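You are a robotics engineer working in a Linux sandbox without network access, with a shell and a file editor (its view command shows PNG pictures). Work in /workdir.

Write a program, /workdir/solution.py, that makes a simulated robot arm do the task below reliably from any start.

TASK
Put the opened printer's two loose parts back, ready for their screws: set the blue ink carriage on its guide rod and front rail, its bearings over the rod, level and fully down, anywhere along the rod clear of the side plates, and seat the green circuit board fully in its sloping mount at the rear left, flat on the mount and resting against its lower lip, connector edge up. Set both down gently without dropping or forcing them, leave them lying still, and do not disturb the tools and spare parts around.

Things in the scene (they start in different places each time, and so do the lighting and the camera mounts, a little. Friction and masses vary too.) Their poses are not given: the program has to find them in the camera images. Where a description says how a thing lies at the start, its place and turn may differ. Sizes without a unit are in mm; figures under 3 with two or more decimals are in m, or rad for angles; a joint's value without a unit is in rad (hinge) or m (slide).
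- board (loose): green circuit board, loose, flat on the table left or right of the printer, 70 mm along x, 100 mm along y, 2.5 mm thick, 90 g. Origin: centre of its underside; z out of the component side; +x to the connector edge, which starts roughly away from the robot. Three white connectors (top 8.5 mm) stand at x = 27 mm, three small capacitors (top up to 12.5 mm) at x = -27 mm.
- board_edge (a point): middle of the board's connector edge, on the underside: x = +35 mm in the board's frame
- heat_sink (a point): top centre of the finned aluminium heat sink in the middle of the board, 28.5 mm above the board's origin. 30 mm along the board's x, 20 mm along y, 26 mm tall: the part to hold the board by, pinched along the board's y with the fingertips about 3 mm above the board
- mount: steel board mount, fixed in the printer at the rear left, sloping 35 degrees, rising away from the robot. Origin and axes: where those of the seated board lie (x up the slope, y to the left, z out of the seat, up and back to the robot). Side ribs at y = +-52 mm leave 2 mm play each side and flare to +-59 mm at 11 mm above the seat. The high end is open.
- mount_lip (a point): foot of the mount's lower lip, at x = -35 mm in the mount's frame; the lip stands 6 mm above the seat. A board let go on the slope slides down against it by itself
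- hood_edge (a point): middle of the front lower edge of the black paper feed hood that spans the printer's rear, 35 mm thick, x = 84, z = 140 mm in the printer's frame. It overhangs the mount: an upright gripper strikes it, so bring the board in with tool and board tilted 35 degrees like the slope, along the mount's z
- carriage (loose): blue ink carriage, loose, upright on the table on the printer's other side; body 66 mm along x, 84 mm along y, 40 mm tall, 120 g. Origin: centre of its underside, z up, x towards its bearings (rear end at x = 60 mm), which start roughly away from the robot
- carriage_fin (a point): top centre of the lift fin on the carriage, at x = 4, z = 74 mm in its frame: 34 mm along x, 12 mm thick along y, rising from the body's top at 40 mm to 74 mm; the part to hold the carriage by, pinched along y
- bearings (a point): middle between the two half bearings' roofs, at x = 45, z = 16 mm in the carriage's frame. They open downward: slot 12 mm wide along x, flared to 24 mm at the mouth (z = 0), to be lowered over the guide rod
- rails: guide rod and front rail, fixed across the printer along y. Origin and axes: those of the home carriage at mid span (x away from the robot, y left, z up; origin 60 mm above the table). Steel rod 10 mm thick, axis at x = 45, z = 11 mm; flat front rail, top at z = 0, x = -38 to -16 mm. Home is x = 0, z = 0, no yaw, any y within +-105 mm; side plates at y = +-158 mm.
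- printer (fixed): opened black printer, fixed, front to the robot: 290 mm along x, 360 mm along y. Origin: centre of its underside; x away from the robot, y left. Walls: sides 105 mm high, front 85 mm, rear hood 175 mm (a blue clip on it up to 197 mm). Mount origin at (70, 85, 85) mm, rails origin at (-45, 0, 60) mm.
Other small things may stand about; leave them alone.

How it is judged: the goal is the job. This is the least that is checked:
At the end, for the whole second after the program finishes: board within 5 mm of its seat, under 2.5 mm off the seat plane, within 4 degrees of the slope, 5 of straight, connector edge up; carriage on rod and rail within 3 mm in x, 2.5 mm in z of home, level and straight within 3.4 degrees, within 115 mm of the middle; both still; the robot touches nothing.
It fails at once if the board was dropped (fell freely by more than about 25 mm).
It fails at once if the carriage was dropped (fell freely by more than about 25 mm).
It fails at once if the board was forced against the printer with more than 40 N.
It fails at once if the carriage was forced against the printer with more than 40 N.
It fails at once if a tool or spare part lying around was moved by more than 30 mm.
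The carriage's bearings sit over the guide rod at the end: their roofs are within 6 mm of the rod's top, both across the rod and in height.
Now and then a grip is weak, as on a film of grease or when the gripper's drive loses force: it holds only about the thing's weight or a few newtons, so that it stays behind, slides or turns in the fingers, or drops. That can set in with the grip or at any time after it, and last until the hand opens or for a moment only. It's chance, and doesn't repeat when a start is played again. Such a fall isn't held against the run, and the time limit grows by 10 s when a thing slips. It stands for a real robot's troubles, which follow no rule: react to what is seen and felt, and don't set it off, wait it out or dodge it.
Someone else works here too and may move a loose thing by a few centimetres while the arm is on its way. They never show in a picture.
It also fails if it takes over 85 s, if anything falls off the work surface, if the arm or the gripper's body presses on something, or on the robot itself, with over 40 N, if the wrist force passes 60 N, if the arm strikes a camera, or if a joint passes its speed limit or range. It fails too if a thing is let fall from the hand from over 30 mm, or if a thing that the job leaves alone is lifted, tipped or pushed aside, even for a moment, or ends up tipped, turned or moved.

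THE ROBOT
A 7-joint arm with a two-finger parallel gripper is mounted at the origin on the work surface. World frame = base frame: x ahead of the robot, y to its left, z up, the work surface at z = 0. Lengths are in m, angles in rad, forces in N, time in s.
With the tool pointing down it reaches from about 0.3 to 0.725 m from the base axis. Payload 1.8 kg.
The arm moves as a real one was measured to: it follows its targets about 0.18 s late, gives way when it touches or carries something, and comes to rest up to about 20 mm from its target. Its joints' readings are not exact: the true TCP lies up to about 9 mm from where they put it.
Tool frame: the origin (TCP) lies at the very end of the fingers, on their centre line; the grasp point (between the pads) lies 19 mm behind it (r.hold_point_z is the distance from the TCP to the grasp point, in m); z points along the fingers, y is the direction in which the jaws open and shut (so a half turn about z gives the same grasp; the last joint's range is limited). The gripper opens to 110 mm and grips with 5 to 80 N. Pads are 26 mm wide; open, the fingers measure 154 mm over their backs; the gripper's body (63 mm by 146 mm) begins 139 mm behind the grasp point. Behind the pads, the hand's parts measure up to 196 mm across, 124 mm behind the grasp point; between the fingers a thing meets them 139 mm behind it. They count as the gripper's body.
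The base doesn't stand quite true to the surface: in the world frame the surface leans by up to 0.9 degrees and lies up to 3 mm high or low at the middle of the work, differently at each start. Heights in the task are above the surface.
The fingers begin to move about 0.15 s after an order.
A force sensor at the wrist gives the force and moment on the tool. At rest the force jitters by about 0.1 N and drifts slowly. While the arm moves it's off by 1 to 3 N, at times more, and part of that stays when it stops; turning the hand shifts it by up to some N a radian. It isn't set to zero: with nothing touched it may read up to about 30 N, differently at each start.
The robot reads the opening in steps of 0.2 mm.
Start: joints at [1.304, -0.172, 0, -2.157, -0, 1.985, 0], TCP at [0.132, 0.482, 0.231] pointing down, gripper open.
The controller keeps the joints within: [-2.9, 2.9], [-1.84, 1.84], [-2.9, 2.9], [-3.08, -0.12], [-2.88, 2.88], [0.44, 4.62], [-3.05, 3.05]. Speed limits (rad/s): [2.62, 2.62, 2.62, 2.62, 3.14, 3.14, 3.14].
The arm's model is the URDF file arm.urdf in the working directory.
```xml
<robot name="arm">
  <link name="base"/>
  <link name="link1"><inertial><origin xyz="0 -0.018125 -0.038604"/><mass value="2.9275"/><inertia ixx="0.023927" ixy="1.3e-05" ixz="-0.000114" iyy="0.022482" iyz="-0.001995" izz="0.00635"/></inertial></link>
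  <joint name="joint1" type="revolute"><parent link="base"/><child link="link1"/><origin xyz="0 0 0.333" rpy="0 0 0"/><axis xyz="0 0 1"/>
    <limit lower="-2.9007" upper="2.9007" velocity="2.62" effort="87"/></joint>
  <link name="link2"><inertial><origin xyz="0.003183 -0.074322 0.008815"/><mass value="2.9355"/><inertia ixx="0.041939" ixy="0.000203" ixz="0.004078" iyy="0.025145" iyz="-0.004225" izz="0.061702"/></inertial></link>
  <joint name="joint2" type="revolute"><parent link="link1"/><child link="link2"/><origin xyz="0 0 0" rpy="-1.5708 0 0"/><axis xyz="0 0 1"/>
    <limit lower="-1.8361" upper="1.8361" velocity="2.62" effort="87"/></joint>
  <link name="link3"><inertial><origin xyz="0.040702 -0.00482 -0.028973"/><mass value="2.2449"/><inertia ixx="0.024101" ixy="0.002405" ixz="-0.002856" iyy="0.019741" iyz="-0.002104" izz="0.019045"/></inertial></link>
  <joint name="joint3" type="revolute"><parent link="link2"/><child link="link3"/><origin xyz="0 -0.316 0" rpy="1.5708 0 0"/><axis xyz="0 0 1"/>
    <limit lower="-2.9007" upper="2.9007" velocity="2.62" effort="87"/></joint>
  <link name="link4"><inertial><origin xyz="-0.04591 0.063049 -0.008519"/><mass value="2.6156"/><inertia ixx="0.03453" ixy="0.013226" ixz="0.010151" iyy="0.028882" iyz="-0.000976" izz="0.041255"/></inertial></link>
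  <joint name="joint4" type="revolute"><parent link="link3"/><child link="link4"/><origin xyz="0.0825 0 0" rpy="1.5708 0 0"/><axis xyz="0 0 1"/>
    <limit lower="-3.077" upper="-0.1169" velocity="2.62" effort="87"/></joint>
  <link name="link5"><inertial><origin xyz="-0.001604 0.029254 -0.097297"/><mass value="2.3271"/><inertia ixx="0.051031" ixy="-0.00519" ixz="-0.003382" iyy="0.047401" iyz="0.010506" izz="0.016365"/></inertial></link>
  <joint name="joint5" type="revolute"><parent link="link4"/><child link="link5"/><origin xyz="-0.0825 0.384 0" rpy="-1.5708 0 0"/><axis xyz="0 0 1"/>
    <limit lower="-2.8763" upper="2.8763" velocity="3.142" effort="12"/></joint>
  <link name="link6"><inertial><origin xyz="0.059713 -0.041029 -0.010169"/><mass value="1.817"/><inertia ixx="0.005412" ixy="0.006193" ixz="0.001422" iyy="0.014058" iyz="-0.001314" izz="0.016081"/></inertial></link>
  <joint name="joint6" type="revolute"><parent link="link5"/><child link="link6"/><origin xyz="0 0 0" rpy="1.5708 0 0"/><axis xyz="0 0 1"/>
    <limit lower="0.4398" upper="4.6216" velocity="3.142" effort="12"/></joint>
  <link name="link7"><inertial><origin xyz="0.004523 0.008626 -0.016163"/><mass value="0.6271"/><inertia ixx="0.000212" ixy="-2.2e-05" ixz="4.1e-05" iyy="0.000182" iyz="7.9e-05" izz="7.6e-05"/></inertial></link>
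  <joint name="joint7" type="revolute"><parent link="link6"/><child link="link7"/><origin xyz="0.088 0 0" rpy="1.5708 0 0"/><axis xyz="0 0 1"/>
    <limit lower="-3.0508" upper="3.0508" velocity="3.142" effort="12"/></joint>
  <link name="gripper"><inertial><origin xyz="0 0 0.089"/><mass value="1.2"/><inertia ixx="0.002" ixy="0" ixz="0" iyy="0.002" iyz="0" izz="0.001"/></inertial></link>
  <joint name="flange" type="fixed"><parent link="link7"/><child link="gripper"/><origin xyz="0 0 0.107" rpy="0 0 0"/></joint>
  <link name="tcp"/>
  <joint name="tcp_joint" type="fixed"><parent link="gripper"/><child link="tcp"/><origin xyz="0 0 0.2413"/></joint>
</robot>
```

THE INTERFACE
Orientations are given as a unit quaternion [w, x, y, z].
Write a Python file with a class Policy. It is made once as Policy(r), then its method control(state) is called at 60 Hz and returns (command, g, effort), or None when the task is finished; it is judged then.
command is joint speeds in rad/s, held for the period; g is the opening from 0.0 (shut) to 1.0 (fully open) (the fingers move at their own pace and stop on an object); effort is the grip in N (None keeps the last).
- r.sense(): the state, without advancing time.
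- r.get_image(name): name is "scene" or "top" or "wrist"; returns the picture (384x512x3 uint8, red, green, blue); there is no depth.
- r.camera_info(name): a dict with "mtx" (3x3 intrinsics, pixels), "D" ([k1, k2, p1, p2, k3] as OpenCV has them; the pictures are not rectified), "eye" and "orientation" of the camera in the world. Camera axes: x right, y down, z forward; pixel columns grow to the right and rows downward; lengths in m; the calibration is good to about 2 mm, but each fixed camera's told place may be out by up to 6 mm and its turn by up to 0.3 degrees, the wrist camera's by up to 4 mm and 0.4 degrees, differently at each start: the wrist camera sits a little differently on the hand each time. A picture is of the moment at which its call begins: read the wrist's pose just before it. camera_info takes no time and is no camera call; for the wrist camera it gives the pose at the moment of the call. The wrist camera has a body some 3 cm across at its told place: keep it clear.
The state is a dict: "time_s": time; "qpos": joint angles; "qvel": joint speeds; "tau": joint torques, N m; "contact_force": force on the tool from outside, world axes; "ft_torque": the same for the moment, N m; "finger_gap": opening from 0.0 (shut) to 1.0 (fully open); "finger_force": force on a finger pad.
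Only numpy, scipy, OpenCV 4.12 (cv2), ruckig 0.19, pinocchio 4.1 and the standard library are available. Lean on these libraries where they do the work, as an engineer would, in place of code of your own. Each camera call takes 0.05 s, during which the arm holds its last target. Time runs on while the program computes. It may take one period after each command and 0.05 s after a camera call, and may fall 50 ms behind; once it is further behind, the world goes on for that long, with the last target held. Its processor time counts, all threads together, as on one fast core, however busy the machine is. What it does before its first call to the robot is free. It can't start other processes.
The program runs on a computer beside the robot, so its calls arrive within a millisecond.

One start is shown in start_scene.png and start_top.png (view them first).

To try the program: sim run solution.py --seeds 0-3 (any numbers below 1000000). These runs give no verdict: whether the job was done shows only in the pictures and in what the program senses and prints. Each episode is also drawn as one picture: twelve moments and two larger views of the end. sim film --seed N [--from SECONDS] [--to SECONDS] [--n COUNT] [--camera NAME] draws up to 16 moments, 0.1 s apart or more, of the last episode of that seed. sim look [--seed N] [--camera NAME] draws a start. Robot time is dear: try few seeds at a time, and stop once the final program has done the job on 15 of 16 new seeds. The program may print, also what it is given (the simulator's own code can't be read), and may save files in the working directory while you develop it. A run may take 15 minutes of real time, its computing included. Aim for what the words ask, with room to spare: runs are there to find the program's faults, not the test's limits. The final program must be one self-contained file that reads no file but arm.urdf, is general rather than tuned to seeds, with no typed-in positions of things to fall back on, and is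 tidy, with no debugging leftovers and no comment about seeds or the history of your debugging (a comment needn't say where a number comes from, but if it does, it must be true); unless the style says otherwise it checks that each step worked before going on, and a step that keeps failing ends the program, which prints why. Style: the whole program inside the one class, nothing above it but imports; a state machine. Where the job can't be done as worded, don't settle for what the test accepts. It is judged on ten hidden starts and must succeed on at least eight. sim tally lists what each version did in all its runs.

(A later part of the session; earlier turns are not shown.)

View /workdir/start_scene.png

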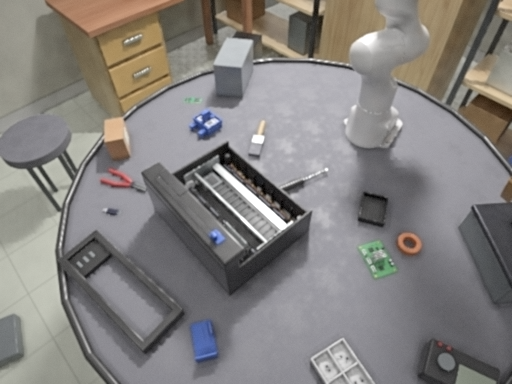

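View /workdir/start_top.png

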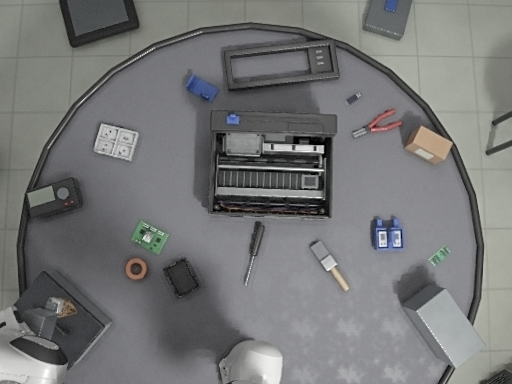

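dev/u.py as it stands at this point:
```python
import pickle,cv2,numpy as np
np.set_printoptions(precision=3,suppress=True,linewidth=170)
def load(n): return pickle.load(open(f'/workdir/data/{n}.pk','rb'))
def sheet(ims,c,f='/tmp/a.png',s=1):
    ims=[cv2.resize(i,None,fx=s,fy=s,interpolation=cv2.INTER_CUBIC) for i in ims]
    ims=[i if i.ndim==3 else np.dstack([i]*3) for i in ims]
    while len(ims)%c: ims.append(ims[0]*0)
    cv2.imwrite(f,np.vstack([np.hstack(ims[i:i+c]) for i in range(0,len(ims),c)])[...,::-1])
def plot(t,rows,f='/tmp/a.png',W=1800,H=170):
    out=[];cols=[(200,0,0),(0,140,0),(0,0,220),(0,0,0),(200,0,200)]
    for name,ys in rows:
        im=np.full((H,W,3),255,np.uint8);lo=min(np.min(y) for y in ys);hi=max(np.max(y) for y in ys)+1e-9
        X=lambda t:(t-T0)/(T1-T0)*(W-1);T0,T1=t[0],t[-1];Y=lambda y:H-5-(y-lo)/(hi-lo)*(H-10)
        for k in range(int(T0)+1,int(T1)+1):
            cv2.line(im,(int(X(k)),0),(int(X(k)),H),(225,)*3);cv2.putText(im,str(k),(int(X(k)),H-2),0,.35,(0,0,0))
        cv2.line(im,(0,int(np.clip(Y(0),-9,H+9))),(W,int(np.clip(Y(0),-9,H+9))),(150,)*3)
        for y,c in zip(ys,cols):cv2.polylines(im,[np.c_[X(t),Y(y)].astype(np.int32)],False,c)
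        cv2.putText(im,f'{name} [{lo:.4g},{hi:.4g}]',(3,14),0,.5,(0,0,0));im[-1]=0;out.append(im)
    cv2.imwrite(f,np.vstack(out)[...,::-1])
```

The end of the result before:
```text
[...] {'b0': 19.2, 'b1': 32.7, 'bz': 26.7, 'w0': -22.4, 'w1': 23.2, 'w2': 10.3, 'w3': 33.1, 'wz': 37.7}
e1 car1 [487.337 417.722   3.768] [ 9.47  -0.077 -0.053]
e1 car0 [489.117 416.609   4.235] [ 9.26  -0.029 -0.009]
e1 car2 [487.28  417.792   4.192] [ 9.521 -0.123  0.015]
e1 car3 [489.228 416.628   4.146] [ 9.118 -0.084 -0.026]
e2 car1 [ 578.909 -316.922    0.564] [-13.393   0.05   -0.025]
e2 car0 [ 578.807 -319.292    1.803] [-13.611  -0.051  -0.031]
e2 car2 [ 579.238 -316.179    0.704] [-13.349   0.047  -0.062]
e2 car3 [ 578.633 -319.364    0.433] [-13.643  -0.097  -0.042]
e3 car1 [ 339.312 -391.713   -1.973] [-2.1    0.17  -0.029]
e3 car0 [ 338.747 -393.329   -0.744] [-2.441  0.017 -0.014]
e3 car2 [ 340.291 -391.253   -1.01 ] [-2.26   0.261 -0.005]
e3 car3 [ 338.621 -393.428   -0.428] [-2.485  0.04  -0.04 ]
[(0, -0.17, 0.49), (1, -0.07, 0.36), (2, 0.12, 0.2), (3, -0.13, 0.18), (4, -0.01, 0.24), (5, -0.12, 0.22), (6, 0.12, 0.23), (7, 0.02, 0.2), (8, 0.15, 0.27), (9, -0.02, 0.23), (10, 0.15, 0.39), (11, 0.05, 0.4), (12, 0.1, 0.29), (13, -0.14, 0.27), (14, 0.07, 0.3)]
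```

```bash
cd /workdir; cat > solution.py <<'E'
from collections import deque
from types import SimpleNamespace

import cv2
import numpy as np
import pinocchio as pin
import ruckig
from scipy.interpolate import CubicSpline
from scipy.optimize import least_squares
from scipy.spatial.transform import Rotation


class Policy:
    """Seats the circuit board and the ink carriage in the opened printer.

    The states each part goes through:

        survey -> approach -> grasp -> lift -> carry -> insert -> release -> inspect

    A part that shifts in the fingers goes to put_down, one that is lost or badly
    seated to recover; both lead back to approach. A state is a generator that
    yields once per control period and returns the next state.

    Poses come from fitting 3-D edge models to pictures. The held part and the
    printer are fitted in the same wrist picture, so that the errors of the camera
    mount and of the joint readings mostly cancel. The last millimetres go by touch.

    Poses are 4x4 matrices. Lengths are in m, except in the edge models (mm).
    """

    DT = 1 / 60
    TIME_LIMIT = 85.0
    MAX_SETBACKS = 5                # per part

    # The arm's compliance, friction and dead time, fitted to logged motion.
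    JOINT_STIFFNESS = np.diag([41.0, 31, 50, 27, 36, 26, 10])
    JOINT_DAMPING = np.diag([4.5, 6.5, 5.3, 5.3, 2.9, 2.0, 1.0])
    FLANGE_STIFFNESS = np.diag([410.0] * 3 + [14.5] * 3)
    FLANGE_DAMPING = np.diag([35.0] * 3 + [1.7] * 3)
    FRICTION = np.array([0.8, 1.0, 0.8, 0.73, 0.88, 0.77, 0.33])
    ROTOR_INERTIA = np.diag([0.1, 0.1, 0.08, 0.08, 0.07, 0.02, 0.04])
    DEAD_PERIODS = 7

    FULL_OPENING = 0.110
    OPENING = 0.050
    GRIP_FORCE = 45.0
    FLIP = np.diag([1.0, -1.0, -1.0, 1.0])  # z-up frame to the tool frame facing it
    TRAVEL_HEIGHT = 0.23            # of the empty fingertips
    CARRY_HEIGHT = 0.135            # of a carried part's underside

    # Edge channels: weights on red, green, blue, and how far the bright side of an
    # edge spreads in the picture (pixels).
    CHANNELS = {"grey": ((1 / 3, 1 / 3, 1 / 3), 0.45),
                "green": ((-0.5, 1.0, -0.5), 0.35),
                "blue": ((-0.5, -0.5, 1.0), 0.75)}
    FINGER_HSV = ((8, 90, 40), (25, 255, 255))

    class GiveUp(Exception):
        """The job can't go on; the message says why."""

    def __init__(self, r):
        cv2.setNumThreads(1)
        self.robot = r
        self.arm = pin.buildModelFromUrdf("arm.urdf")
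        self.arm_data = self.arm.createData()
        self.tcp_id = self.arm.getFrameId("tcp")
        self.flange_id = self.arm.getFrameId("gripper")
        self.board, self.carriage = self.describe_board(), self.describe_carriage()
        self.printer = self.describe_printer(self.board.seat)
        self.to_do = [self.board, self.carriage]

        self.sensed = r.sense()
        self.q_ref = np.array(self.sensed["qpos"])
        self.v_ref, self.a_ref = np.zeros(7), np.zeros(7)
        self.past_refs = deque([self.q_ref], maxlen=self.DEAD_PERIODS + 1)
        self.q_sent = self.q_ref.copy()
        self.integral, self.friction_sign = np.zeros(7), np.zeros(7)
        self.force = np.array(self.sensed["contact_force"])
        self.opening = self.FULL_OPENING
        self.in_hand = None         # pose of the held part in the tool frame
        self.as_grasped = None      # the same, just after the fingers closed
        self.state = self.survey()

    def control(self, state):
        self.sensed = state
        self.force += 0.4 * (np.asarray(state["contact_force"]) - self.force)
        while self.state is not None:
            try:
                next(self.state)
                return self.servo(), self.opening / self.FULL_OPENING, self.GRIP_FORCE
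            except StopIteration as finished:
                self.state = finished.value
            except self.GiveUp as reason:
                print(f"Gave up on the {self.part.name}: {reason}")
                self.state = None
        return None

    @property
    def part(self):
        return self.to_do[0]

    def setback(self, reason):
        """Count a failed step; too many of them end the program."""
        self.part.setbacks += 1
        if self.part.setbacks > self.MAX_SETBACKS:
            raise self.GiveUp(f"{reason}, after {self.MAX_SETBACKS} retries")
        print(f"{self.sensed['time_s']:.1f} s, {self.part.name}: {reason}; retrying")

    # ------------------------------------------------------------------ states

    def survey(self):
        """Find the printer and the part roughly, with the fixed cameras."""
        for camera in ("top", "scene"):
            view = yield from self.take_view(camera)
            if self.printer.pose is None:
                self.printer.pose = self.find_printer(view)
            if self.printer.pose is not None:
                self.part.pose = self.find_part(view)
                if self.part.pose is not None:
                    return self.approach()
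        self.setback("part not found" if self.printer.pose is not None else "printer not found")
        if self.printer.pose is not None:
            yield from self.travel(self.printer.pose @ self.frame(-0.2, 0, 0.25) @ self.FLIP)
        return self.survey()

    def approach(self):
        """Bring the wrist camera over the part and measure it from there."""
        part = self.part
        self.opening = self.OPENING
        yield from self.travel(part.pose @ self.frame(-0.03, 0, part.top + 0.07) @ self.FLIP)
        view = yield from self.take_view()
        pose = self.find_part(view)
        if pose is None:
            self.setback("part not seen from close by")
            return self.recover()
        part.pose = pose
        return self.grasp()

    def grasp(self):
        """Come down around the handle, checking that the part stays put, and pinch it."""
        part = self.part
        yield from self.move(self.grasp_pose(part.top + 0.015))
        if not (yield from self.part_stayed(0.008)):
            self.setback("part moved before the grasp")
            return self.approach()
        yield from self.move(self.grasp_pose(part.top + 0.008))
        yield from self.move(self.grasp_pose(part.grasp_z), speed=0.035, guard=5.0)
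        if not (yield from self.part_stayed(0.006)):
            self.setback("part moved as the fingers came down")
            return self.approach()
        self.opening = 0.0
        yield from self.wait_for_fingers()
        self.in_hand = np.linalg.inv(self.tool_pose()) @ part.pose
        view = yield from self.take_view()
        if not self.measure_in_hand(view):
            self.setback("fingers missed the handle")
            return self.recover()
        self.as_grasped = self.in_hand
        part.pose = view.tool @ self.in_hand
        if not self.over_printer(part.pose):
            part.table_place = part.pose
        return self.lift()

    def lift(self):
        """Raise the part a little and check that it came along."""
        yield from self.move(self.ref_pose() @ self.frame(z=-0.018))
        view = yield from self.take_view()
        if not self.measure_in_hand(view) or self.slipped(0.003, 4):
            self.setback("part slipped as it was lifted")
            return self.put_down()
        return self.carry()

    def carry(self):
        """Take the part over the side wall to where its insertion starts."""
        yield from self.rise_with_part()
        yield from self.move_part(self.seat_pose(self.part.way_in[0]), speed=0.35)
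        return self.insert()

    def insert(self):
        """Follow the way in, looking again at each stop, and set the part down by touch."""
        part = self.part
        for point in part.way_in[1:] + [None]:
            view = yield from self.take_view()
            if not self.measure_in_hand(view) or self.slipped(0.008, 8):
                self.setback("part slipped on the way")
                return self.put_down()
            if not self.measure_printer(view):
                self.setback("printer not recognised from close by")
                return self.insert()
            if point is not None:
                yield from self.move_part(self.seat_pose(point), speed=0.1, guard=8.0)
        yield from self.move_part(self.seat_pose(part.way_in[-1]))
        for point in part.pushes:
            yield from self.move_part(self.seat_pose(point), speed=0.015, guard=part.touch)
        view = yield from self.take_view()
        if self.measure_in_hand(view) and self.measure_printer(view):
            if not self.seated(view.tool @ self.in_hand, slack=1.6):
                self.setback("part stopped short of its seat")
                yield from self.back_out()
                return self.insert()
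        return self.release()

    def release(self):
        """Let go and draw the fingers straight back."""
        self.part.pose = self.tool_pose() @ self.in_hand
        yield from self.let_go()
        yield from self.move(self.ref_pose() @ self.frame(-0.03, 0, -0.04))
        return self.inspect()

    def inspect(self):
        """Check that the part lies in its seat; then go on to the next one."""
        part = self.part
        view = yield from self.take_view()
        pose = self.track(view, part, part.pose, reach=12, tilt=0.05)
        if pose is None or not self.measure_printer(view) or not self.seated(pose):
            self.setback("part does not lie in its seat")
            return self.recover()
        print(f"{self.sensed['time_s']:.1f} s: {part.name} seated")
        self.to_do.pop(0)
        return self.survey() if self.to_do else None

    def put_down(self):
        """Set a badly held part back where it lay, to be grasped anew."""
        if self.holding():
            place = self.part.pose
            if self.separation(self.ref_pose() @ self.as_grasped, place)[0] > 0.03:
                place = self.part.table_place
                yield from self.back_out()
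                yield from self.move_part(self.at_height(place, self.CARRY_HEIGHT), speed=0.35)
                yield from self.move_part(place @ self.frame(z=0.018), guard=8.0)
            yield from self.move(place @ np.linalg.inv(self.as_grasped), speed=0.025, guard=4.0)
        return self.recover()

    def recover(self):
        """Open the hand and look for the part below it."""
        yield from self.let_go()
        view = yield from self.take_view()
        pose = self.find_part(view)
        if pose is None:
            return self.survey()
        self.part.pose = pose
        return self.approach()

    # ------------------------------------------------- steps and checks of states

    def grasp_pose(self, height):
        """Tool pose on the handle's axis, the fingertips this high in the part's frame."""
        return self.part.pose @ self.frame(self.part.grasp_x, 0, height) @ self.FLIP

    def seat_pose(self, offset=(0, 0, 0)):
        return self.printer.pose @ self.part.seat @ self.frame(*offset)

    def seated(self, pose, slack=1.0):
        error = np.linalg.inv(self.seat_pose()) @ pose
        return (np.all(np.abs(error[:3, 3]) < slack * np.array(self.part.tolerance))
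                and self.separation(self.seat_pose(), pose)[1] < slack * 3.0)

    def over_printer(self, pose):
        x, y = (np.linalg.inv(self.printer.pose) @ pose)[:2, 3]
        return abs(x) < 0.16 and abs(y) < 0.195

    def holding(self):
        gap = self.sensed["finger_gap"] * self.FULL_OPENING
        return abs(gap - self.part.handle_width) < 0.006

    def slipped(self, distance, degrees):
        moved, turned = self.separation(self.as_grasped, self.in_hand)
        return moved > distance or turned > degrees

    def part_stayed(self, distance):
        """Measure the lying part again; whether it is still about where it was."""
        view = yield from self.take_view()
        before = self.part.pose
        pose = self.track(view, self.part, before, reach=60, tilt=0.01)
        if pose is None:
            return False
        self.part.pose = pose
        moved, turned = self.separation(before, pose)
        return moved < distance and turned < 5

    def measure_in_hand(self, view):
        if not self.holding():
            return False
        pose = self.track(view, self.part, view.tool @ self.in_hand, reach=12, tilt=0.05)
        if pose is not None:
            self.in_hand = np.linalg.inv(view.tool) @ pose
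        return pose is not None

    def measure_printer(self, view):
        pose = self.track(view, self.printer, self.printer.pose, reach=30, tilt=0.01)
        if pose is not None:
            self.printer.pose = pose
        return pose is not None

    def rise_with_part(self):
        pose = self.ref_pose() @ self.in_hand
        if self.separation(pose, self.seat_pose())[0] < 0.04:
            yield from self.back_out()
        else:
            yield from self.move_part(self.at_height(pose, self.CARRY_HEIGHT))

    def back_out(self):
        """Take the part back along the way in."""
        height = (np.linalg.inv(self.seat_pose()) @ self.ref_pose() @ self.in_hand)[2, 3]
        for point in reversed(self.part.way_in):
            if point[2] > height + 0.005:
                yield from self.move_part(self.seat_pose(point), speed=0.15)

    def let_go(self):
        self.opening = self.OPENING
        yield from self.wait_for_fingers()
        yield from self.move(self.ref_pose() @ self.frame(z=-0.045))

    def wait_for_fingers(self):
        yield from self.wait(0.25)
        for _ in range(20):
            gap = self.sensed["finger_gap"]
            yield from self.wait(0.1)
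            if abs(self.sensed["finger_gap"] - gap) < 0.003:
                break

    # ------------------------------------------------------------------ motion

    def wait(self, seconds):
        for _ in range(round(seconds / self.DT)):
            yield

    def travel(self, goal):
        """Move the empty hand; a long way is flown above the printer."""
        start = self.ref_pose()
        if self.separation(start, goal)[0] > 0.13:
            yield from self.move(self.at_height(start, self.TRAVEL_HEIGHT), speed=0.4)
            yield from self.move(self.at_height(goal, self.TRAVEL_HEIGHT), speed=0.6)
        yield from self.move(goal)

    def move_part(self, goal, speed=0.25, guard=None):
        """Move the held part to a pose; stop if the fingers lose it."""
        return (yield from self.move(goal @ np.linalg.inv(self.in_hand), speed, guard, laden=True))

    def move(self, goal, speed=0.25, guard=None, laden=False):
        """Move the tool to a pose. Stops, and returns True, at a force of `guard` N."""
        distance, degrees = self.separation(self.ref_pose(), goal)
        path = self.plan(goal, steps=4 + int(distance / 0.02 + degrees / 3))
        joint_span = np.abs(path(path.x, 1)).max() + 1e-3
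        distance += 1e-3
        timing, now, step = ruckig.Ruckig(1, self.DT), ruckig.InputParameter(1), ruckig.OutputParameter(1)
        acceleration = min(1.2 / distance, 4.0 / joint_span)
        now.current_position, now.target_position = [0.0], [1.0]
        now.max_velocity = [min(speed / distance, 1.3 / joint_span)]
        now.max_acceleration, now.max_jerk = [acceleration], [5 * acceleration]
        free_force = self.force.copy()
        result = ruckig.Result.Working
        while result == ruckig.Result.Working:
            if guard is not None and np.linalg.norm(self.force - free_force) > guard:
                self.hold(np.array(self.sensed["qpos"]))
                yield from self.wait(0.25)
                return True
            if laden and not self.holding():
                now.control_interface = ruckig.ControlInterface.Velocity
            result = timing.update(now, step)
            step.pass_to_input(now)
            s, rate, change = step.new_position[0], step.new_velocity[0], step.new_acceleration[0]
            self.q_ref, self.v_ref = path(s), path(s, 1) * rate
            self.a_ref = path(s, 2) * rate ** 2 + path(s, 1) * change
            yield
        return False

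    def hold(self, q):
        self.q_ref, self.v_ref, self.a_ref = q, np.zeros(7), np.zeros(7)
        self.past_refs.clear()

    def plan(self, goal, steps):
        """Joint path to a tool pose, as a spline on [0, 1]; the tool arcs about the base."""
        start = self.ref_pose()
        turn = pin.log3(goal[:3, :3] @ start[:3, :3].T)
        ends = np.array([(np.hypot(x, y), np.arctan2(y, x), z)
                         for x, y, z in (start[:3, 3], goal[:3, 3])])
        distance, degrees = self.separation(start, goal)
        untwist = min(6.0, 10 * distance + degrees / 15) / steps
        shares = np.linspace(0, 1, steps + 1)
        joints = [self.q_ref]
        for share in shares[1:]:
            radius, bearing, z = ends[0] + share * (ends[1] - ends[0])
            pose = self.frame(radius * np.cos(bearing), radius * np.sin(bearing), z)
            pose[:3, :3] = pin.exp3(share * turn) @ start[:3, :3]
            joints.append(self.solve_joints(pose, joints[-1], untwist))
        return CubicSpline(shares, joints)

    def solve_joints(self, pose, q, untwist):
        """Inverse kinematics near q; the spare freedom turns joints 3 and 5 towards zero."""
        q = q - untwist * q * np.array([0, 0, 1, 0, 0.5, 0, 0])
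        for _ in range(20):
            reached = self.tool_pose(q)
            error = np.r_[pose[:3, 3] - reached[:3, 3], pin.log3(pose[:3, :3] @ reached[:3, :3].T)]
            if np.abs(error).max() < 1e-5:
                margin = np.minimum(q - self.arm.lowerPositionLimit, self.arm.upperPositionLimit - q)
                if margin.min() > 0.05:
                    return q
                break
            jacobian = self.jacobian(q, self.tcp_id)
            q = q + jacobian.T @ np.linalg.solve(jacobian @ jacobian.T + 1e-5 * np.eye(6), error)
        raise self.GiveUp(f"the arm can't reach {np.round(pose[:3, 3], 3)} as needed")

    def servo(self):
        """Joint speeds that lead the arm's target so far that the arm is on the reference."""
        self.past_refs.append(self.q_ref)
        error = self.past_refs[0] - self.sensed["qpos"]
        self.integral = np.clip(self.integral + 1.5 * self.DT * np.clip(error, -0.005, 0.005), -0.03, 0.03)
        self.friction_sign += 0.5 * (np.tanh(self.v_ref / 0.002 + error / 0.001) - self.friction_sign)
        jacobian = self.jacobian(self.q_ref, self.flange_id)
        stiffness = self.JOINT_STIFFNESS + jacobian.T @ self.FLANGE_STIFFNESS @ jacobian
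        damping = self.JOINT_DAMPING + jacobian.T @ self.FLANGE_DAMPING @ jacobian
        inertia = self.ROTOR_INERTIA + pin.crba(self.arm, self.arm_data, self.q_ref)
        torque = inertia @ self.a_ref + damping @ self.v_ref + 0.9 * self.FRICTION * self.friction_sign
        target = self.q_ref + np.linalg.solve(stiffness, torque) + 0.5 * error + self.integral
        speeds = np.clip((target - self.q_sent) / self.DT, -2.2, 2.2)
        self.q_sent += speeds * self.DT
        return speeds

    def tool_pose(self, q=None):
        q = np.asarray(self.sensed["qpos"]) if q is None else q
        pin.framesForwardKinematics(self.arm, self.arm_data, q)
        return self.arm_data.oMf[self.tcp_id].homogeneous.copy()

    def ref_pose(self):
        return self.tool_pose(self.q_ref)

    def jacobian(self, q, frame_id):
        return pin.computeFrameJacobian(self.arm, self.arm_data, q, frame_id, pin.LOCAL_WORLD_ALIGNED)

    # ------------------------------------------------------------------ vision

    def take_view(self, camera="wrist"):
        """A picture, with the poses of camera and tool, once the arm has settled."""
        yield from self.wait(0.25 if camera == "wrist" else self.DT)
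        tool = self.tool_pose(np.asarray(self.robot.sense()["qpos"]))
        info = self.robot.camera_info(camera)
        image = self.robot.get_image(camera)
        pose = self.frame(*info["eye"])
        pose[:3, :3] = Rotation.from_quat(info["orientation"], scalar_first=True).as_matrix()
        return SimpleNamespace(camera=camera, image=image, hsv=cv2.cvtColor(image, cv2.COLOR_RGB2HSV),
                               pose=pose, tool=tool, mtx=np.asarray(info["mtx"]), lens=np.asarray(info["D"]))

    def find_printer(self, view):
        """The printer's pose anywhere in a fixed camera's picture, or None."""
        slopes = self.slopes(view, self.printer)
        x, y, _ = self.on_plane(view, view.mtx[:2, 2], 0.0)
        guesses = [self.frame(x, y, yaw=yaw) for yaw in np.radians(np.arange(-24, 25, 3))]
        pose = self.search(view, slopes, self.printer, guesses, reach=130)
        pose, support = self.refine(view, slopes, self.printer, pose, tilt=0.003, height=0.002)
        return pose if support > 0.4 else None

    def find_part(self, view):
        """The part's pose, from the best fit at any patch of its colour, or None."""
        part = self.part
        slopes = self.slopes(view, part)
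        mask = cv2.morphologyEx(cv2.inRange(view.hsv, *part.hsv), cv2.MORPH_CLOSE, np.ones((5, 5)))
        best, best_support = None, 0.55
        for patch in cv2.findContours(mask, cv2.RETR_EXTERNAL, cv2.CHAIN_APPROX_SIMPLE)[0]:
            centre, size, _ = cv2.minAreaRect(patch)
            point = self.on_plane(view, centre, part.centre[2])
            inside = self.over_printer(self.frame(*point))
            if inside:
                point = self.on_plane(view, centre, part.centre[2] + 0.07)
            size = np.array(size) * np.linalg.norm(point - view.pose[:3, 3]) / view.mtx[0, 0]
            if size.min() < 0.03 or size.max() > 0.2:
                continue
            guesses = [self.frame(*point, yaw=yaw) @ self.frame(*-part.centre)
                       for yaw in np.radians(np.arange(-180, 180, 6))]
            close = view.camera == "wrist"
            pose = self.search(view, slopes, part, guesses, reach=20 if close else 8)
            pose, support = self.refine(view, slopes, part, pose, tilt=0.3 if inside and close else 0.005,
                                        height=0.05 if close else 0.002)
            if support > best_support:
                best, best_support = pose, support
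        return best

    def track(self, view, thing, guess, reach, tilt):
        """A thing's pose within `reach` pixels of a guess, or None."""
        slopes = self.slopes(view, thing)
        pose = self.search(view, slopes, thing, [guess], reach)
        pose, support = self.refine(view, slopes, thing, pose, tilt)
        return pose if support > 0.6 else None

    def slopes(self, view, thing):
        """Picture gradients in the thing's edge channels; NaN where something covers it."""
        weights = np.array([self.CHANNELS[name][0] for name in thing.channels], np.float32)
        planes = cv2.GaussianBlur(cv2.transform(view.image.astype(np.float32), weights), (0, 0), 0.7)
        slopes = np.dstack([cv2.Sobel(planes, -1, 1, 0), cv2.Sobel(planes, -1, 0, 1)]) / 8
        if view.camera == "wrist":
            covers = [self.FINGER_HSV]
            if thing is self.printer:
                covers += [self.board.hsv, self.carriage.hsv]
            for colour in covers:
                mask = cv2.morphologyEx(cv2.inRange(view.hsv, *colour), cv2.MORPH_OPEN, np.ones((3, 3)))
                slopes[cv2.dilate(mask, np.ones((7, 7))) > 0] = np.nan
        return slopes

    def edge_pixels(self, view, thing, pose):
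        """Pixels of the model's edge points, their normals, and weights on the slope planes."""
        pixels = self.project(view, pose, thing.points)
        along = self.project(view, pose, thing.points + 0.001 * thing.tangents) - pixels
        normals = along[:, ::-1] * (1, -1) / np.linalg.norm(along, axis=1, keepdims=True)
        weights = (normals[:, :, None] * thing.channel_of_point[:, None, :]).reshape(len(pixels), -1)
        return pixels, normals, weights

    def search(self, view, slopes, thing, guesses, reach):
        """The guess that, shifted level by up to `reach` pixels, lies best on the edges."""
        slopes = np.nan_to_num(slopes)
        slopes /= np.maximum(np.linalg.norm(slopes, axis=2, keepdims=True), 10)
        slopes = cv2.GaussianBlur(slopes, (0, 0), 0.8)
        found = []
        for guess in guesses:
            pixels, _, weights = self.edge_pixels(view, thing, guess)
            pixels = np.clip(np.round(pixels), -200, 700).astype(int)
            corner, size = pixels.min(0), np.ptp(pixels, axis=0) + 1
            template = np.zeros((size[1], size[0], slopes.shape[2]), np.float32)
            np.add.at(template, tuple((pixels - corner).T[::-1]), weights)
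            window = cv2.warpAffine(slopes, np.c_[np.eye(2), reach - corner],
                                    tuple(size + 2 * reach), flags=cv2.INTER_NEAREST)
            _, score, _, where = cv2.minMaxLoc(cv2.matchTemplate(window, template, cv2.TM_CCORR))
            found.append((score, guess, np.array(where) - reach))
        _, guess, shift = max(found, key=lambda entry: entry[0])
        centre = self.transform(guess, thing.centre)
        pixel = self.project(view, guess, thing.centre[None])[0] + shift
        return self.frame(*(self.on_plane(view, pixel, centre[2]) - centre)) @ guess

    def refine(self, view, slopes, thing, guess, tilt, height=0.05):
        """Fit a pose to nearby edges; `tilt` and `height` say how far the guess may be out.

        Returns the pose and the share of the visible edge points that lie on an edge.
        """
        spread = np.array([0.05, 0.05, height, tilt, tilt, 0.3])
        visible = np.ones(len(thing.points), bool)
        if thing is self.printer:
            visible = ~self.behind_hood(view, guess)

        def moved(change):
            return guess @ pin.exp6(change).homogeneous

        def residuals(change, points, edges, normals):
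            misses = ((self.project(view, moved(change), points) - edges) * normals).sum(1)
            return np.r_[np.sign(misses) * np.sqrt(np.log1p(2 * misses ** 2)), 2 * change / spread]

        change = np.zeros(6)
        for reach in (5, 3, 2, 2) if view.camera == "wrist" else (2, 2):
            pixels, normals, weights = self.edge_pixels(view, thing, moved(change))
            steps = np.linspace(-reach, reach, 8 * reach + 1)
            lines = pixels[:, None] + (steps - thing.spread[:, None])[..., None] * normals[:, None]
            samples = cv2.remap(slopes, lines.astype(np.float32), None, cv2.INTER_LINEAR,
                                borderValue=(np.nan,) * 4)
            profiles = cv2.GaussianBlur((samples * weights[:, None]).sum(2), (9, 1), 2)
            seen = visible & np.isfinite(profiles).all(1)
            offsets = steps[profiles.argmax(1)]
            hit = seen & (profiles.max(1) > 3.5) & (np.abs(offsets) < reach)
            if hit.sum() < 20:
                return guess, 0.0
            edges = pixels + offsets[:, None] * normals
            change = least_squares(residuals, change, method="lm", x_scale="jac", ftol=1e-3,
                                   args=(thing.points[hit], edges[hit], normals[hit])).x
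        return moved(change), (hit & (np.abs(offsets) <= 1)).sum() / max(seen.sum(), 0.2 * len(seen))

    def behind_hood(self, view, pose):
        """Which of the printer's edge points its hood hides, or nearly hides."""
        eye, points = (np.linalg.inv(pose) @ view.pose)[:3, 3], self.printer.points
        lean = (eye[0] - points[:, 0]) / (eye[2] - points[:, 2])
        return np.any([points[:, 0] + lean * (z - points[:, 2]) > 0.082 for z in (0.140, 0.175)], axis=0)

    @staticmethod
    def project(view, pose, points):
        seen = np.linalg.inv(view.pose) @ pose
        return cv2.projectPoints(points, pin.log3(seen[:3, :3]), seen[:3, 3], view.mtx, view.lens)[0][:, 0]

    @staticmethod
    def on_plane(view, pixel, z):
        """Where a pixel's ray meets the level plane at height z."""
        ideal = cv2.undistortPoints(np.array([[pixel]], float), view.mtx, view.lens).ravel()
        eye, ray = view.pose[:3, 3], view.pose[:3, :3] @ np.r_[ideal, 1]
        return eye + ray * (z - eye[2]) / ray[2]

    # ------------------------------------------------------------------ things
    # Sizes that the task doesn't state were measured in wrist pictures.

    def describe_board(self):
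        outlines = [("green", self.rectangle(-35, 35, -50, 50, 2.5)),
                    ("green", self.rectangle(-3, 11, 21, 35, 4)[::-1])]            # chip
        outlines += [("grey", self.rectangle(22.6, 31, y - 9.2, y + 9.2, 8.5))     # connectors
                     for y in (-26, 0, 26)]
        return self.describe(
            outlines, spacing=3, name="board", hsv=((45, 60, 35), (85, 255, 255)),
            top=0.0285, grasp_x=0.0, grasp_z=0.0055, handle_width=0.020,
            seat=self.frame(0.070, 0.085, 0.085, pitch=-np.radians(35)),
            way_in=[(-0.040, 0, 0.090), (-0.005, 0, 0.045), (0.004, 0, 0.018)],
            pushes=[(0.005, 0, -0.007), (-0.004, 0, 0)], touch=4.0,
            tolerance=(0.0035, 0.0035, 0.0035), table_place=None, setbacks=0)

    def describe_carriage(self):
        outlines = [("blue", self.rectangle(-33, 33, -42, 42, 40)[1:])]
        outlines += [("blue", [(40, a, 26.7), (60, a, 26.7), (60, b, 26.7), (40, b, 26.7)])
                     for a, b in ((19.2, 32.7), (-32.7, -19.2))]                   # bearings
        outlines += [("grey", self.rectangle(-22.4, 23.2, a, b, 37.7))
                     for a, b in ((10.3, 33.1), (-33.1, -10.3))]                   # cartridges
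        return self.describe(
            outlines, spacing=3, name="carriage", hsv=((102, 90, 35), (125, 255, 255)),
            top=0.074, grasp_x=0.004, grasp_z=0.046, handle_width=0.012,
            seat=self.frame(-0.045, 0, 0.060),
            way_in=[(-0.005, 0, 0.075), (0, 0, 0.026)],
            pushes=[(0, 0, -0.008)], touch=6.0,
            tolerance=(0.0025, 0.100, 0.0035), table_place=None, setbacks=0)

    def describe_printer(self, mount):
        on_mount = [[(-37.4, 48, 6), (-37.4, -48, 6)],                             # lip
                    [(22, 60.4, 12), (-26, 60.4, 12)],                             # side ribs
                    [(0, -60.4, 12), (22, -60.4, 12)],
                    [(24, -52.5, 0), (39.5, -52.5, 0), (39.5, 52.5, 0), (24, 52.5, 0)]]
        lines = [1000 * self.transform(mount, np.array(line) / 1000) for line in on_mount]
        lines += [[(-61, -155, 60), (-61, 155, 60)],                               # front rail
                  [(-83, 155, 60), (-83, -155, 60)],
                  [(30, 161.8, 87.6), (-85, 161.8, 87.6)],                         # side plates
                  [(-85, -161.8, 87.6), (30, -161.8, 87.6)],
                  [(53.5, 15, 74.4), (53.5, -157.6, 74.4),                         # cable tray
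                   (75.5, -157.6, 74.4), (75.5, 15, 74.4)],
                  self.rectangle(-52.5, -12.3, -144.8, -94.8, 51.4)]               # square cap
        for y in (-2.3, -66.2, -130.1):                                            # cable straps
            lines += [[(76, y - 5.3, 77), (58, y - 5.3, 77)], [(58, y + 5.3, 77), (76, y + 5.3, 77)]]
        return self.describe([("grey", line) for line in lines], spacing=5, name="printer")

    def describe(self, outlines, spacing, **facts):
        """A thing and its edge model. Seen from above, an outline has its bright side on the left."""
        points, tangents, names = [], [], []
        for name, corners in outlines:
            corners = np.array(corners, float)
            for a, b in zip(corners, corners[1:]):
                length = np.linalg.norm(b - a)
                for point in np.linspace(a, b, int(length / spacing) + 2)[1:-1]:
                    points.append(point / 1000)
                    tangents.append((b - a) / length)
                    names.append(name)
        points, channels = np.array(points), sorted(set(names))
        return SimpleNamespace(
            points=points, tangents=np.array(tangents), centre=(points.min(0) + points.max(0)) / 2,
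            channels=channels, channel_of_point=np.array(names)[:, None] == np.array(channels),
            spread=np.array([self.CHANNELS[name][1] for name in names]), pose=None, **facts)

    @staticmethod
    def rectangle(x0, x1, y0, y1, z):
        return [(x1, y0, z), (x1, y1, z), (x0, y1, z), (x0, y0, z), (x1, y0, z)]

    # ---------------------------------------------------------------- geometry

    @staticmethod
    def frame(x=0.0, y=0.0, z=0.0, yaw=0.0, pitch=0.0):
        return pin.SE3(pin.rpy.rpyToMatrix(0.0, pitch, yaw), np.array([x, y, z], float)).homogeneous

    @staticmethod
    def transform(pose, points):
        return points @ pose[:3, :3].T + pose[:3, 3]

    @classmethod
    def at_height(cls, pose, z):
        """The pose, raised to height z if it is lower."""
        return cls.frame(z=max(0.0, z - pose[2, 3])) @ pose

    @staticmethod
    def separation(a, b):
        """Distance and angle (degrees) between two poses."""
        turn = pin.log3(a[:3, :3].T @ b[:3, :3])
        return np.linalg.norm(a[:3, 3] - b[:3, 3]), np.degrees(np.linalg.norm(turn))
E
cat > dev/tail.py <<'E'

import pickle, time
Base=Policy
def six(T): return np.round(np.r_[T[:3,3]*1e3,Rotation.from_matrix(T[:3,:3]).as_euler('xyz',degrees=True)],1).tolist()
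class Policy(Base):
    def __init__(s,r):
        s.L=[];s.V=[];s.last=None;super().__init__(r);s.key='%d'%(abs(r.camera_info('top')['eye'][0])*1e6);print('key',s.key)
    def P(s,*a):print('  %.1f'%s.sensed['time_s'],*a)
    def take_view(s,camera='wrist'):
        v=yield from super().take_view(camera);v.t=s.sensed['time_s'];v.tag=s.part.name+' '+s.state.__name__;v.fits=[];s.V.append(v);return v
    def refine(s,view,slopes,thing,guess,*a,**k):
        p,sup=super().refine(view,slopes,thing,guess,*a,**k);view.fits.append((thing.name,guess,p,sup));return p,sup
    def sup(s,v,n):return [round(float(f[3]),2) for f in v.fits if f[0]==n]
    def find_part(s,v,*a,**k):
        t=time.process_time();p=super().find_part(v,*a,**k);s.P('find',v.camera,None if p is None else six(p),s.sup(v,s.part.name),'cpu %.2f'%(time.process_time()-t));return p
    def part_stayed(s,*a):
        o=yield from super().part_stayed(*a);s.P('stayed',o,six(s.part.pose),s.sup(s.V[-1],s.part.name));return o
    def measure_in_hand(s,v,*a,**k):
        o=super().measure_in_hand(v,*a,**k);s.P('hand',o,six(s.FLIP@s.in_hand),s.sup(v,s.part.name),'gap %.1f F %.1f'%(s.sensed['finger_gap']*110,s.sensed['finger_force']));return o
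    def measure_printer(s,v):
        o=super().measure_printer(v);s.P('   seat',o,six(s.seat_pose()),s.sup(v,'printer'));return o
    def seated(s,pose,*a,**k):
        o=super().seated(pose,*a,**k);s.P('SEATED',s.state.__name__,o,six(np.linalg.inv(s.seat_pose())@pose));return o
    def hold(s,q):
        s.P('contact',s.state.__name__,six(np.linalg.inv(s.seat_pose())@s.tool_pose()@s.in_hand) if s.state.__name__ in('insert','seat') else six(np.linalg.inv(s.part.pose)@s.tool_pose()@s.FLIP));super().hold(q)
    def dump(s):
        pickle.dump((s.L,[{k:x for k,x in vars(v).items() if k!='hsv'} for v in s.V]),open('data/r%s.pk'%s.key,'wb'))
    def control(s,st):
        try:o=super().control(st)
        except Exception:s.dump();raise
        s.L.append((st,s.past_refs[0] if s.past_refs else s.q_ref,s.q_sent.copy()))
        if o is None or (st['time_s']>84 and not s.last):s.last=1;s.dump()
        return o
E
cat > dev/off.py <<'E'
import sys,os,time;os.chdir('/workdir');sys.path[:0]=['/workdir','/workdir/dev']
from u import *
exec(open('solution.py').read()+open('dev/tail.py').read())
class R:
    def sense(s):return dict(qpos=np.array([1.304,-.172,0,-2.157,0,1.985,0]),contact_force=np.zeros(3),time_s=0,finger_gap=1)
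    def camera_info(s,n):return dict(eye=[0])
p=Policy(R())
def mk(v):
    if 'c' in v:
        c=v['c'];T=p.frame(*c['eye']);T[:3,:3]=Rotation.from_quat(c['orientation'],scalar_first=True).as_matrix()
        v=dict(camera=v['tag'] if v['tag'] in('top','scene') else'wrist',image=v['im'],pose=T,tool=v['T'],mtx=c['mtx'],lens=c['D'],fits=[],tag=v['tag'],t=0)
    return SimpleNamespace(hsv=cv2.cvtColor(v['image'],cv2.COLOR_RGB2HSV),**v)
def draw(v,s=1):
    im=cv2.resize(v.image,None,fx=s,fy=s,interpolation=cv2.INTER_CUBIC)
    for n in {f[0] for f in v.fits}:
        _,g,T,sup=max([f for f in v.fits if f[0]==n],key=lambda f:f[3])
        for u in p.project(v,T,getattr(p,n).points):cv2.circle(im,tuple(int(x) for x in(u+.5)*s),int(s>2),(255,0,0) if n=='printer' else(255,255,0),-1)
    cv2.putText(im,f'{v.t:.1f} {v.tag}',(4,16),0,.55,(255,0,0),2);return im
E
cat > dev/t1.py <<'E'
from off import *
for e in('e1','e2','e3'):
    V={v['tag']:v for v in load(e)[1]}
    for c in('scene','top'):
        v=mk(V[c]);t=time.time();T=p.find_printer(v);print(c,six(v.fits[0][2]),v.fits[0][3],time.time()-t)
    p.printer.pose=T
    for part,n in((p.board,'board'),(p.carriage,'car')):
        p.to_do=[part]
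        for k in('top','scene',n+'1',n+'2'):p.find_part(mk(V[k]))
    for k in'0123':p.printer.pose=T;p.measure_printer(mk(V['printer'+k]))
p.to_do=[p.board]
for x in(.53,.58,.66):
  for y,yaw in((-.12,.2),(-.12,-.2),(0,0),(.12,.2),(.12,-.2)):
   for side in(1,-1):
    p.printer.pose=p.frame(x,y,0,yaw);p.q_ref=R().sense()['qpos'];sp=[]
    for T in[p.frame(.45,.37*side,.23),p.frame(.45,.37*side,.0),p.frame(.45,.37*side,.135)]+[p.seat_pose(w) for w in p.board.way_in+[(0,0,0)]]:
        d,a=p.separation(p.ref_pose(),T@p.FLIP);c=p.plan(T@p.FLIP,4+int(d/.02+a/3));p.q_ref=c(1.);sp.append(abs(c(c.x,1)).max())
        if len(sp)==4:q4=p.q_ref
    print(x,y,yaw,side,np.round(sp,1),q4.round(1),p.q_ref.round(1))
E
OMP_NUM_THREADS=1 python3 dev/t1.py
```

```text
key 0
scene [616.8, 66.7, 0.0, 0.0, 0.0, 3.0] 0.0 0.11423993110656738
top [619.1, 102.3, -1.6, -0.0, 0.0, 5.1] 0.9969512195121951 0.12121772766113281
  0.0 find top [543.4, -358.8, -0.3, 0.0, 0.0, -2.6] [0.76] cpu 0.09
  0.0 find scene [553.4, -364.3, 0.3, -0.1, 0.0, -2.3] [0.84] cpu 0.08
  0.0 find wrist [548.4, -377.3, 6.9, -0.0, 0.0, -2.5] [0.94] cpu 0.21
  0.0 find wrist [549.1, -376.2, 6.5, -0.0, 0.0, -2.6] [0.98] cpu 0.24
  0.0 find top [474.0, 423.4, 0.1, 0.0, 0.0, 9.5] [0.88, 0.2, 0.31, 0.0] cpu 0.34
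  0.0 find scene [484.2, 414.9, -0.0, 0.0, -0.0, 9.5] [0.34, 0.93, 0.25] cpu 0.28
  0.0 find wrist [487.3, 417.8, 3.9, -0.0, -0.0, 9.5] [0.97] cpu 0.23
  0.0 find wrist [487.3, 417.8, 4.3, -0.0, -0.0, 9.5] [0.9] cpu 0.24
  0.0    seat True [586.4, 85.0, 63.1, -0.3, 0.2, 5.0] [0.99]
  0.0    seat True [584.1, 92.1, 62.5, 0.1, 0.3, 5.5] [0.91]
  0.0    seat True [583.0, 91.6, 61.7, 0.1, 0.6, 5.7] [0.91]
  0.0    seat True [586.0, 85.9, 62.8, -0.4, 0.2, 5.1] [0.99]
scene [569.1, -34.2, -0.7, -0.0, -0.0, -0.1] 0.7610619469026548 0.10940027236938477
top [574.7, -38.2, -0.5, 0.0, 0.0, -1.0] 0.9725609756097561 0.1132814884185791
  0.0 find top [611.8, 311.0, -0.1, -0.0, 0.0, -6.9] [0.8] cpu 0.08
  0.0 find scene [602.0, 313.4, -0.4, 0.0, -0.0, -6.7] [0.95] cpu 0.09
  0.0 find wrist [627.4, 294.7, 8.2, 0.0, -0.0, -7.3] [1.0] cpu 0.22
  0.0 find wrist [626.4, 295.4, 7.6, 0.0, -0.0, -7.2] [1.0] cpu 0.25
  0.0 find top [583.3, -306.5, 0.1, -0.0, 0.0, -12.7] [0.95, 0.26, 0.15] cpu 0.25
  0.0 find scene None [0.27, 0.5] cpu 0.19
  0.0 find wrist [579.0, -316.9, 0.6, -0.0, 0.0, -13.3] [0.99] cpu 0.23
  0.0 find wrist [579.4, -316.2, 1.1, -0.0, 0.0, -13.3] [0.86] cpu 0.24
  0.0    seat True [526.9, -47.0, 61.5, -0.2, -0.6, -1.1] [0.98]
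  0.0    seat True [526.5, -38.9, 61.6, 0.2, 0.0, -0.8] [0.99]
  0.0    seat True [525.0, -38.6, 59.4, 0.2, -0.2, -0.7] [0.95]
  0.0    seat True [526.4, -45.8, 61.4, -0.3, -0.6, -1.0] [0.98]
scene [594.5, 60.8, 0.0, 0.0, 0.0, 3.0] 0.0 0.11458611488342285
top [600.6, 81.5, -1.1, -0.0, 0.0, 4.6] 0.9969512195121951 0.12404465675354004
  0.0 find top [386.9, 363.1, -0.0, -0.0, 0.0, 11.8] [0.84] cpu 0.09
  0.0 find scene [390.3, 368.8, -0.5, -0.0, 0.0, 11.9] [0.92] cpu 0.09
  0.0 find wrist [382.2, 392.1, 3.2, 0.0, -0.0, 11.7] [0.97] cpu 0.23
  0.0 find wrist [381.2, 392.1, 2.8, 0.0, -0.0, 11.9] [1.0] cpu 0.26
  0.0 find top [337.2, -387.3, -0.0, -0.0, 0.0, -1.4] [0.85, 0.35, 0.2] cpu 0.26
  0.0 find scene [347.8, -373.9, 0.0, 0.0, -0.0, -1.2] [0.16, 0.71] cpu 0.19
  0.0 find wrist [339.4, -391.7, -2.0, -0.0, 0.0, -2.1] [1.0] cpu 0.25
  0.0 find wrist [340.5, -391.2, -0.7, 0.0, 0.1, -2.3] [0.95] cpu 0.26
  0.0    seat True [563.5, 77.3, 63.3, -0.2, -0.9, 4.4] [0.98]
  0.0    seat True [560.1, 84.4, 64.8, 0.1, -0.0, 4.9] [0.88]
  0.0    seat True [559.2, 83.5, 61.9, -0.1, -0.4, 5.0] [0.94]
  0.0    seat True [563.1, 78.3, 63.2, -0.3, -1.0, 4.5] [0.96]
0.53 -0.12 0.2 1 [0.7 0.6 0.3 2.2 0.6 0.5 0.3] [ 0.4 -0.4 -0.6 -2.9  0.1  3.1 -0.5] [ 1.6 -0.2 -1.6 -2.7  0.3  3.3 -0.7]
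0.53 -0.12 0.2 -1 [2.  0.6 0.3 2.8 0.4 0.3 0.2] [ 0.2 -0.4 -0.2 -2.9  0.9  3.1 -1.1] [ 0.6  0.  -0.5 -2.5  1.6  3.  -1.7]
0.53 -0.12 -0.2 1 [0.7 0.6 0.3 3.4 0.5 0.5 0.2] [-0.3 -0.3  0.1 -2.8 -0.8  3.2  0.8] [-0.6  0.1  0.4 -2.4 -1.6  3.1  1.5]
0.53 -0.12 -0.2 -1 [2.  0.6 0.3 2.6 1.3 0.9 0.5] [-0.5 -0.3  0.4 -2.9 -0.   3.2  0.2] [-2.3 -0.2  2.2 -2.6 -0.3  3.3  0.4]
0.53 0 0 1 [0.7 0.6 0.3 3.  0.6 0.6 0.2] [-0.1 -0.3  0.2 -2.8 -0.8  3.2  0.9] [-0.6  0.1  0.6 -2.4 -1.6  3.1  1.6]
0.53 0 0 -1 [2.  0.6 0.3 2.5 1.  0.8 0.5] [-0.2 -0.3  0.5 -2.9  0.   3.2  0.3] [-1.9 -0.2  2.  -2.6 -0.2  3.3  0.4]
0.53 0.12 0.2 1 [0.7 0.6 0.3 3.2 0.4 0.3 0.2] [ 0.1 -0.3  0.2 -2.8 -0.9  3.1  1. ] [-0.1  0.1  0.3 -2.4 -1.5  3.1  1.5]
0.53 0.12 0.2 -1 [2.  0.6 0.3 3.  1.1 0.7 0.4] [-0.1 -0.3  0.6 -2.9 -0.   3.2  0.3] [-1.8 -0.2  2.1 -2.6 -0.3  3.3  0.5]
0.53 0.12 -0.2 1 [0.7 0.6 0.3 1.8 0.2 0.1 0.1] [ 0.4 -0.1  0.  -2.5 -1.1  2.7  1.6] [ 0.4  0.2 -0.1 -2.3 -1.2  2.8  1.7]
0.53 0.12 -0.2 -1 [2.  0.6 0.3 4.  0.2 0.1 0.1] [-0.  -0.1  0.5 -2.6 -1.   2.8  1.5] [ 0.1  0.2  0.2 -2.3 -1.3  2.8  1.7]
0.58 -0.12 0.2 1 [0.7 0.6 0.3 3.2 1.2 0.7 0.2] [ 0.6 -0.3 -0.7 -2.8  0.4  3.1 -0.8] [ 2.1 -0.3 -2.1 -2.5  0.6  3.3 -0.9]
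0.58 -0.12 0.2 -1 [2.  0.6 0.3 3.  0.2 0.1 0.1] [ 0.1 -0.2 -0.1 -2.7  1.1  3.  -1.2] [ 0.1  0.1 -0.1 -2.4  1.4  3.  -1.5]
0.58 -0.12 -0.2 1 [0.7 0.6 0.3 3.5 0.2 0.1 0.1] [-0.2 -0.1 -0.  -2.6 -0.9  3.1  1. ] [-0.1  0.2 -0.1 -2.3 -1.2  3.2  1.2]
0.58 -0.12 -0.2 -1 [2.  0.6 0.3 5.1 1.1 0.2 0.1] [-0.7 -0.1  0.6 -2.7 -0.5  3.2  0.6] [-0.7  0.3  0.5 -2.3 -1.4  3.   1.3]
0.58 0 0 1 [0.7 0.6 0.3 3.5 0.2 0.2 0.2] [-0.  -0.1  0.1 -2.7 -0.9  3.1  1. ] [ 0.   0.2 -0.  -2.3 -1.3  3.1  1.3]
0.58 0 0 -1 [2.  0.6 0.3 4.5 2.1 0.7 0.2] [-0.5 -0.2  0.6 -2.7 -0.3  3.2  0.5] [-2.4 -0.2  2.5 -2.5 -0.3  3.3  0.4]
0.58 0.12 0.2 1 [0.7 0.6 0.3 3.9 0.2 0.1 0.1] [ 0.2 -0.1  0.1 -2.6 -0.9  3.1  1. ] [ 0.3  0.2 -0.1 -2.3 -1.2  3.2  1.2]
0.58 0.12 0.2 -1 [2.  0.6 0.3 5.3 2.  0.3 0.1] [-0.3 -0.2  0.7 -2.7 -0.4  3.2  0.6] [-0.5  0.3  0.7 -2.3 -1.5  3.   1.4]
0.58 0.12 -0.2 1 [0.7 0.6 0.3 1.9 0.2 0.1 0.1] [ 0.5 -0.  -0.1 -2.4 -1.   2.7  1.5] [ 0.4  0.3 -0.1 -2.2 -1.1  2.9  1.5]
0.58 0.12 -0.2 -1 [2.  0.6 0.3 4.  0.2 0.1 0. ] [ 0.2 -0.   0.2 -2.4 -1.   2.7  1.5] [ 0.3  0.3  0.  -2.2 -1.2  2.8  1.6]
0.66 -0.12 0.2 1 [0.7 0.6 0.3 5.1 0.2 0.1 0.1] [ 0.1  0.  -0.1 -2.5  1.   3.  -1.2] [-0.   0.3  0.  -2.2  1.1  3.  -1.2]
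0.66 -0.12 0.2 -1 [2.  0.6 0.3 2.9 0.2 0.1 0.1] [-0.2  0.   0.1 -2.5  1.   3.  -1.2] [-0.2  0.3  0.2 -2.2  1.   3.1 -1.1]
0.66 -0.12 -0.2 1 [0.7 0.6 0.3 1.7 0.2 0.1 0.1] [ 0.1  0.1 -0.2 -2.4 -0.7  3.1  0.8] [ 0.1  0.4 -0.2 -2.1 -0.5  3.1  0.6]
0.66 -0.12 -0.2 -1 [2.  0.6 0.3 5.5 0.2 0.1 0.1] [-0.   0.1 -0.1 -2.4 -0.7  3.1  0.8] [ 0.   0.4 -0.1 -2.1 -0.6  3.1  0.7]
0.66 0 0 1 [0.7 0.6 0.3 2.3 0.2 0.1 0.1] [ 0.2  0.1 -0.2 -2.4 -0.7  3.1  0.8] [ 0.2  0.4 -0.2 -2.2 -0.5  3.2  0.6]
0.66 0 0 -1 [2.  0.6 0.3 6.4 0.2 0.1 0.1] [ 0.1  0.1 -0.  -2.4 -0.8  3.1  0.8] [ 0.2  0.4 -0.1 -2.2 -0.6  3.1  0.7]
0.66 0.12 0.2 1 [0.7 0.6 0.3 1.8 0.2 0.1 0.1] [ 0.4  0.1 -0.2 -2.4 -0.6  3.1  0.6] [ 0.4  0.4 -0.1 -2.2 -0.4  3.2  0.5]
0.66 0.12 0.2 -1 [2.  0.6 0.3 6.6 0.2 0.1 0.1] [ 0.3  0.1 -0.1 -2.4 -0.6  3.1  0.7] [ 0.3  0.4 -0.1 -2.2 -0.5  3.1  0.6]
0.66 0.12 -0.2 1 [0.7 0.6 0.3 1.6 0.2 0.1 0. ] [ 0.6  0.2 -0.2 -2.2 -0.9  2.8  1.3] [ 0.5  0.5 -0.2 -2.  -0.8  2.9  1.2]
0.66 0.12 -0.2 -1 [2.  0.6 0.3 3.6 0.2 0.1 0. ] [ 0.4  0.2 -0.  -2.2 -0.9  2.8  1.4] [ 0.4  0.5 -0.1 -1.9 -0.9  2.8  1.3]
```

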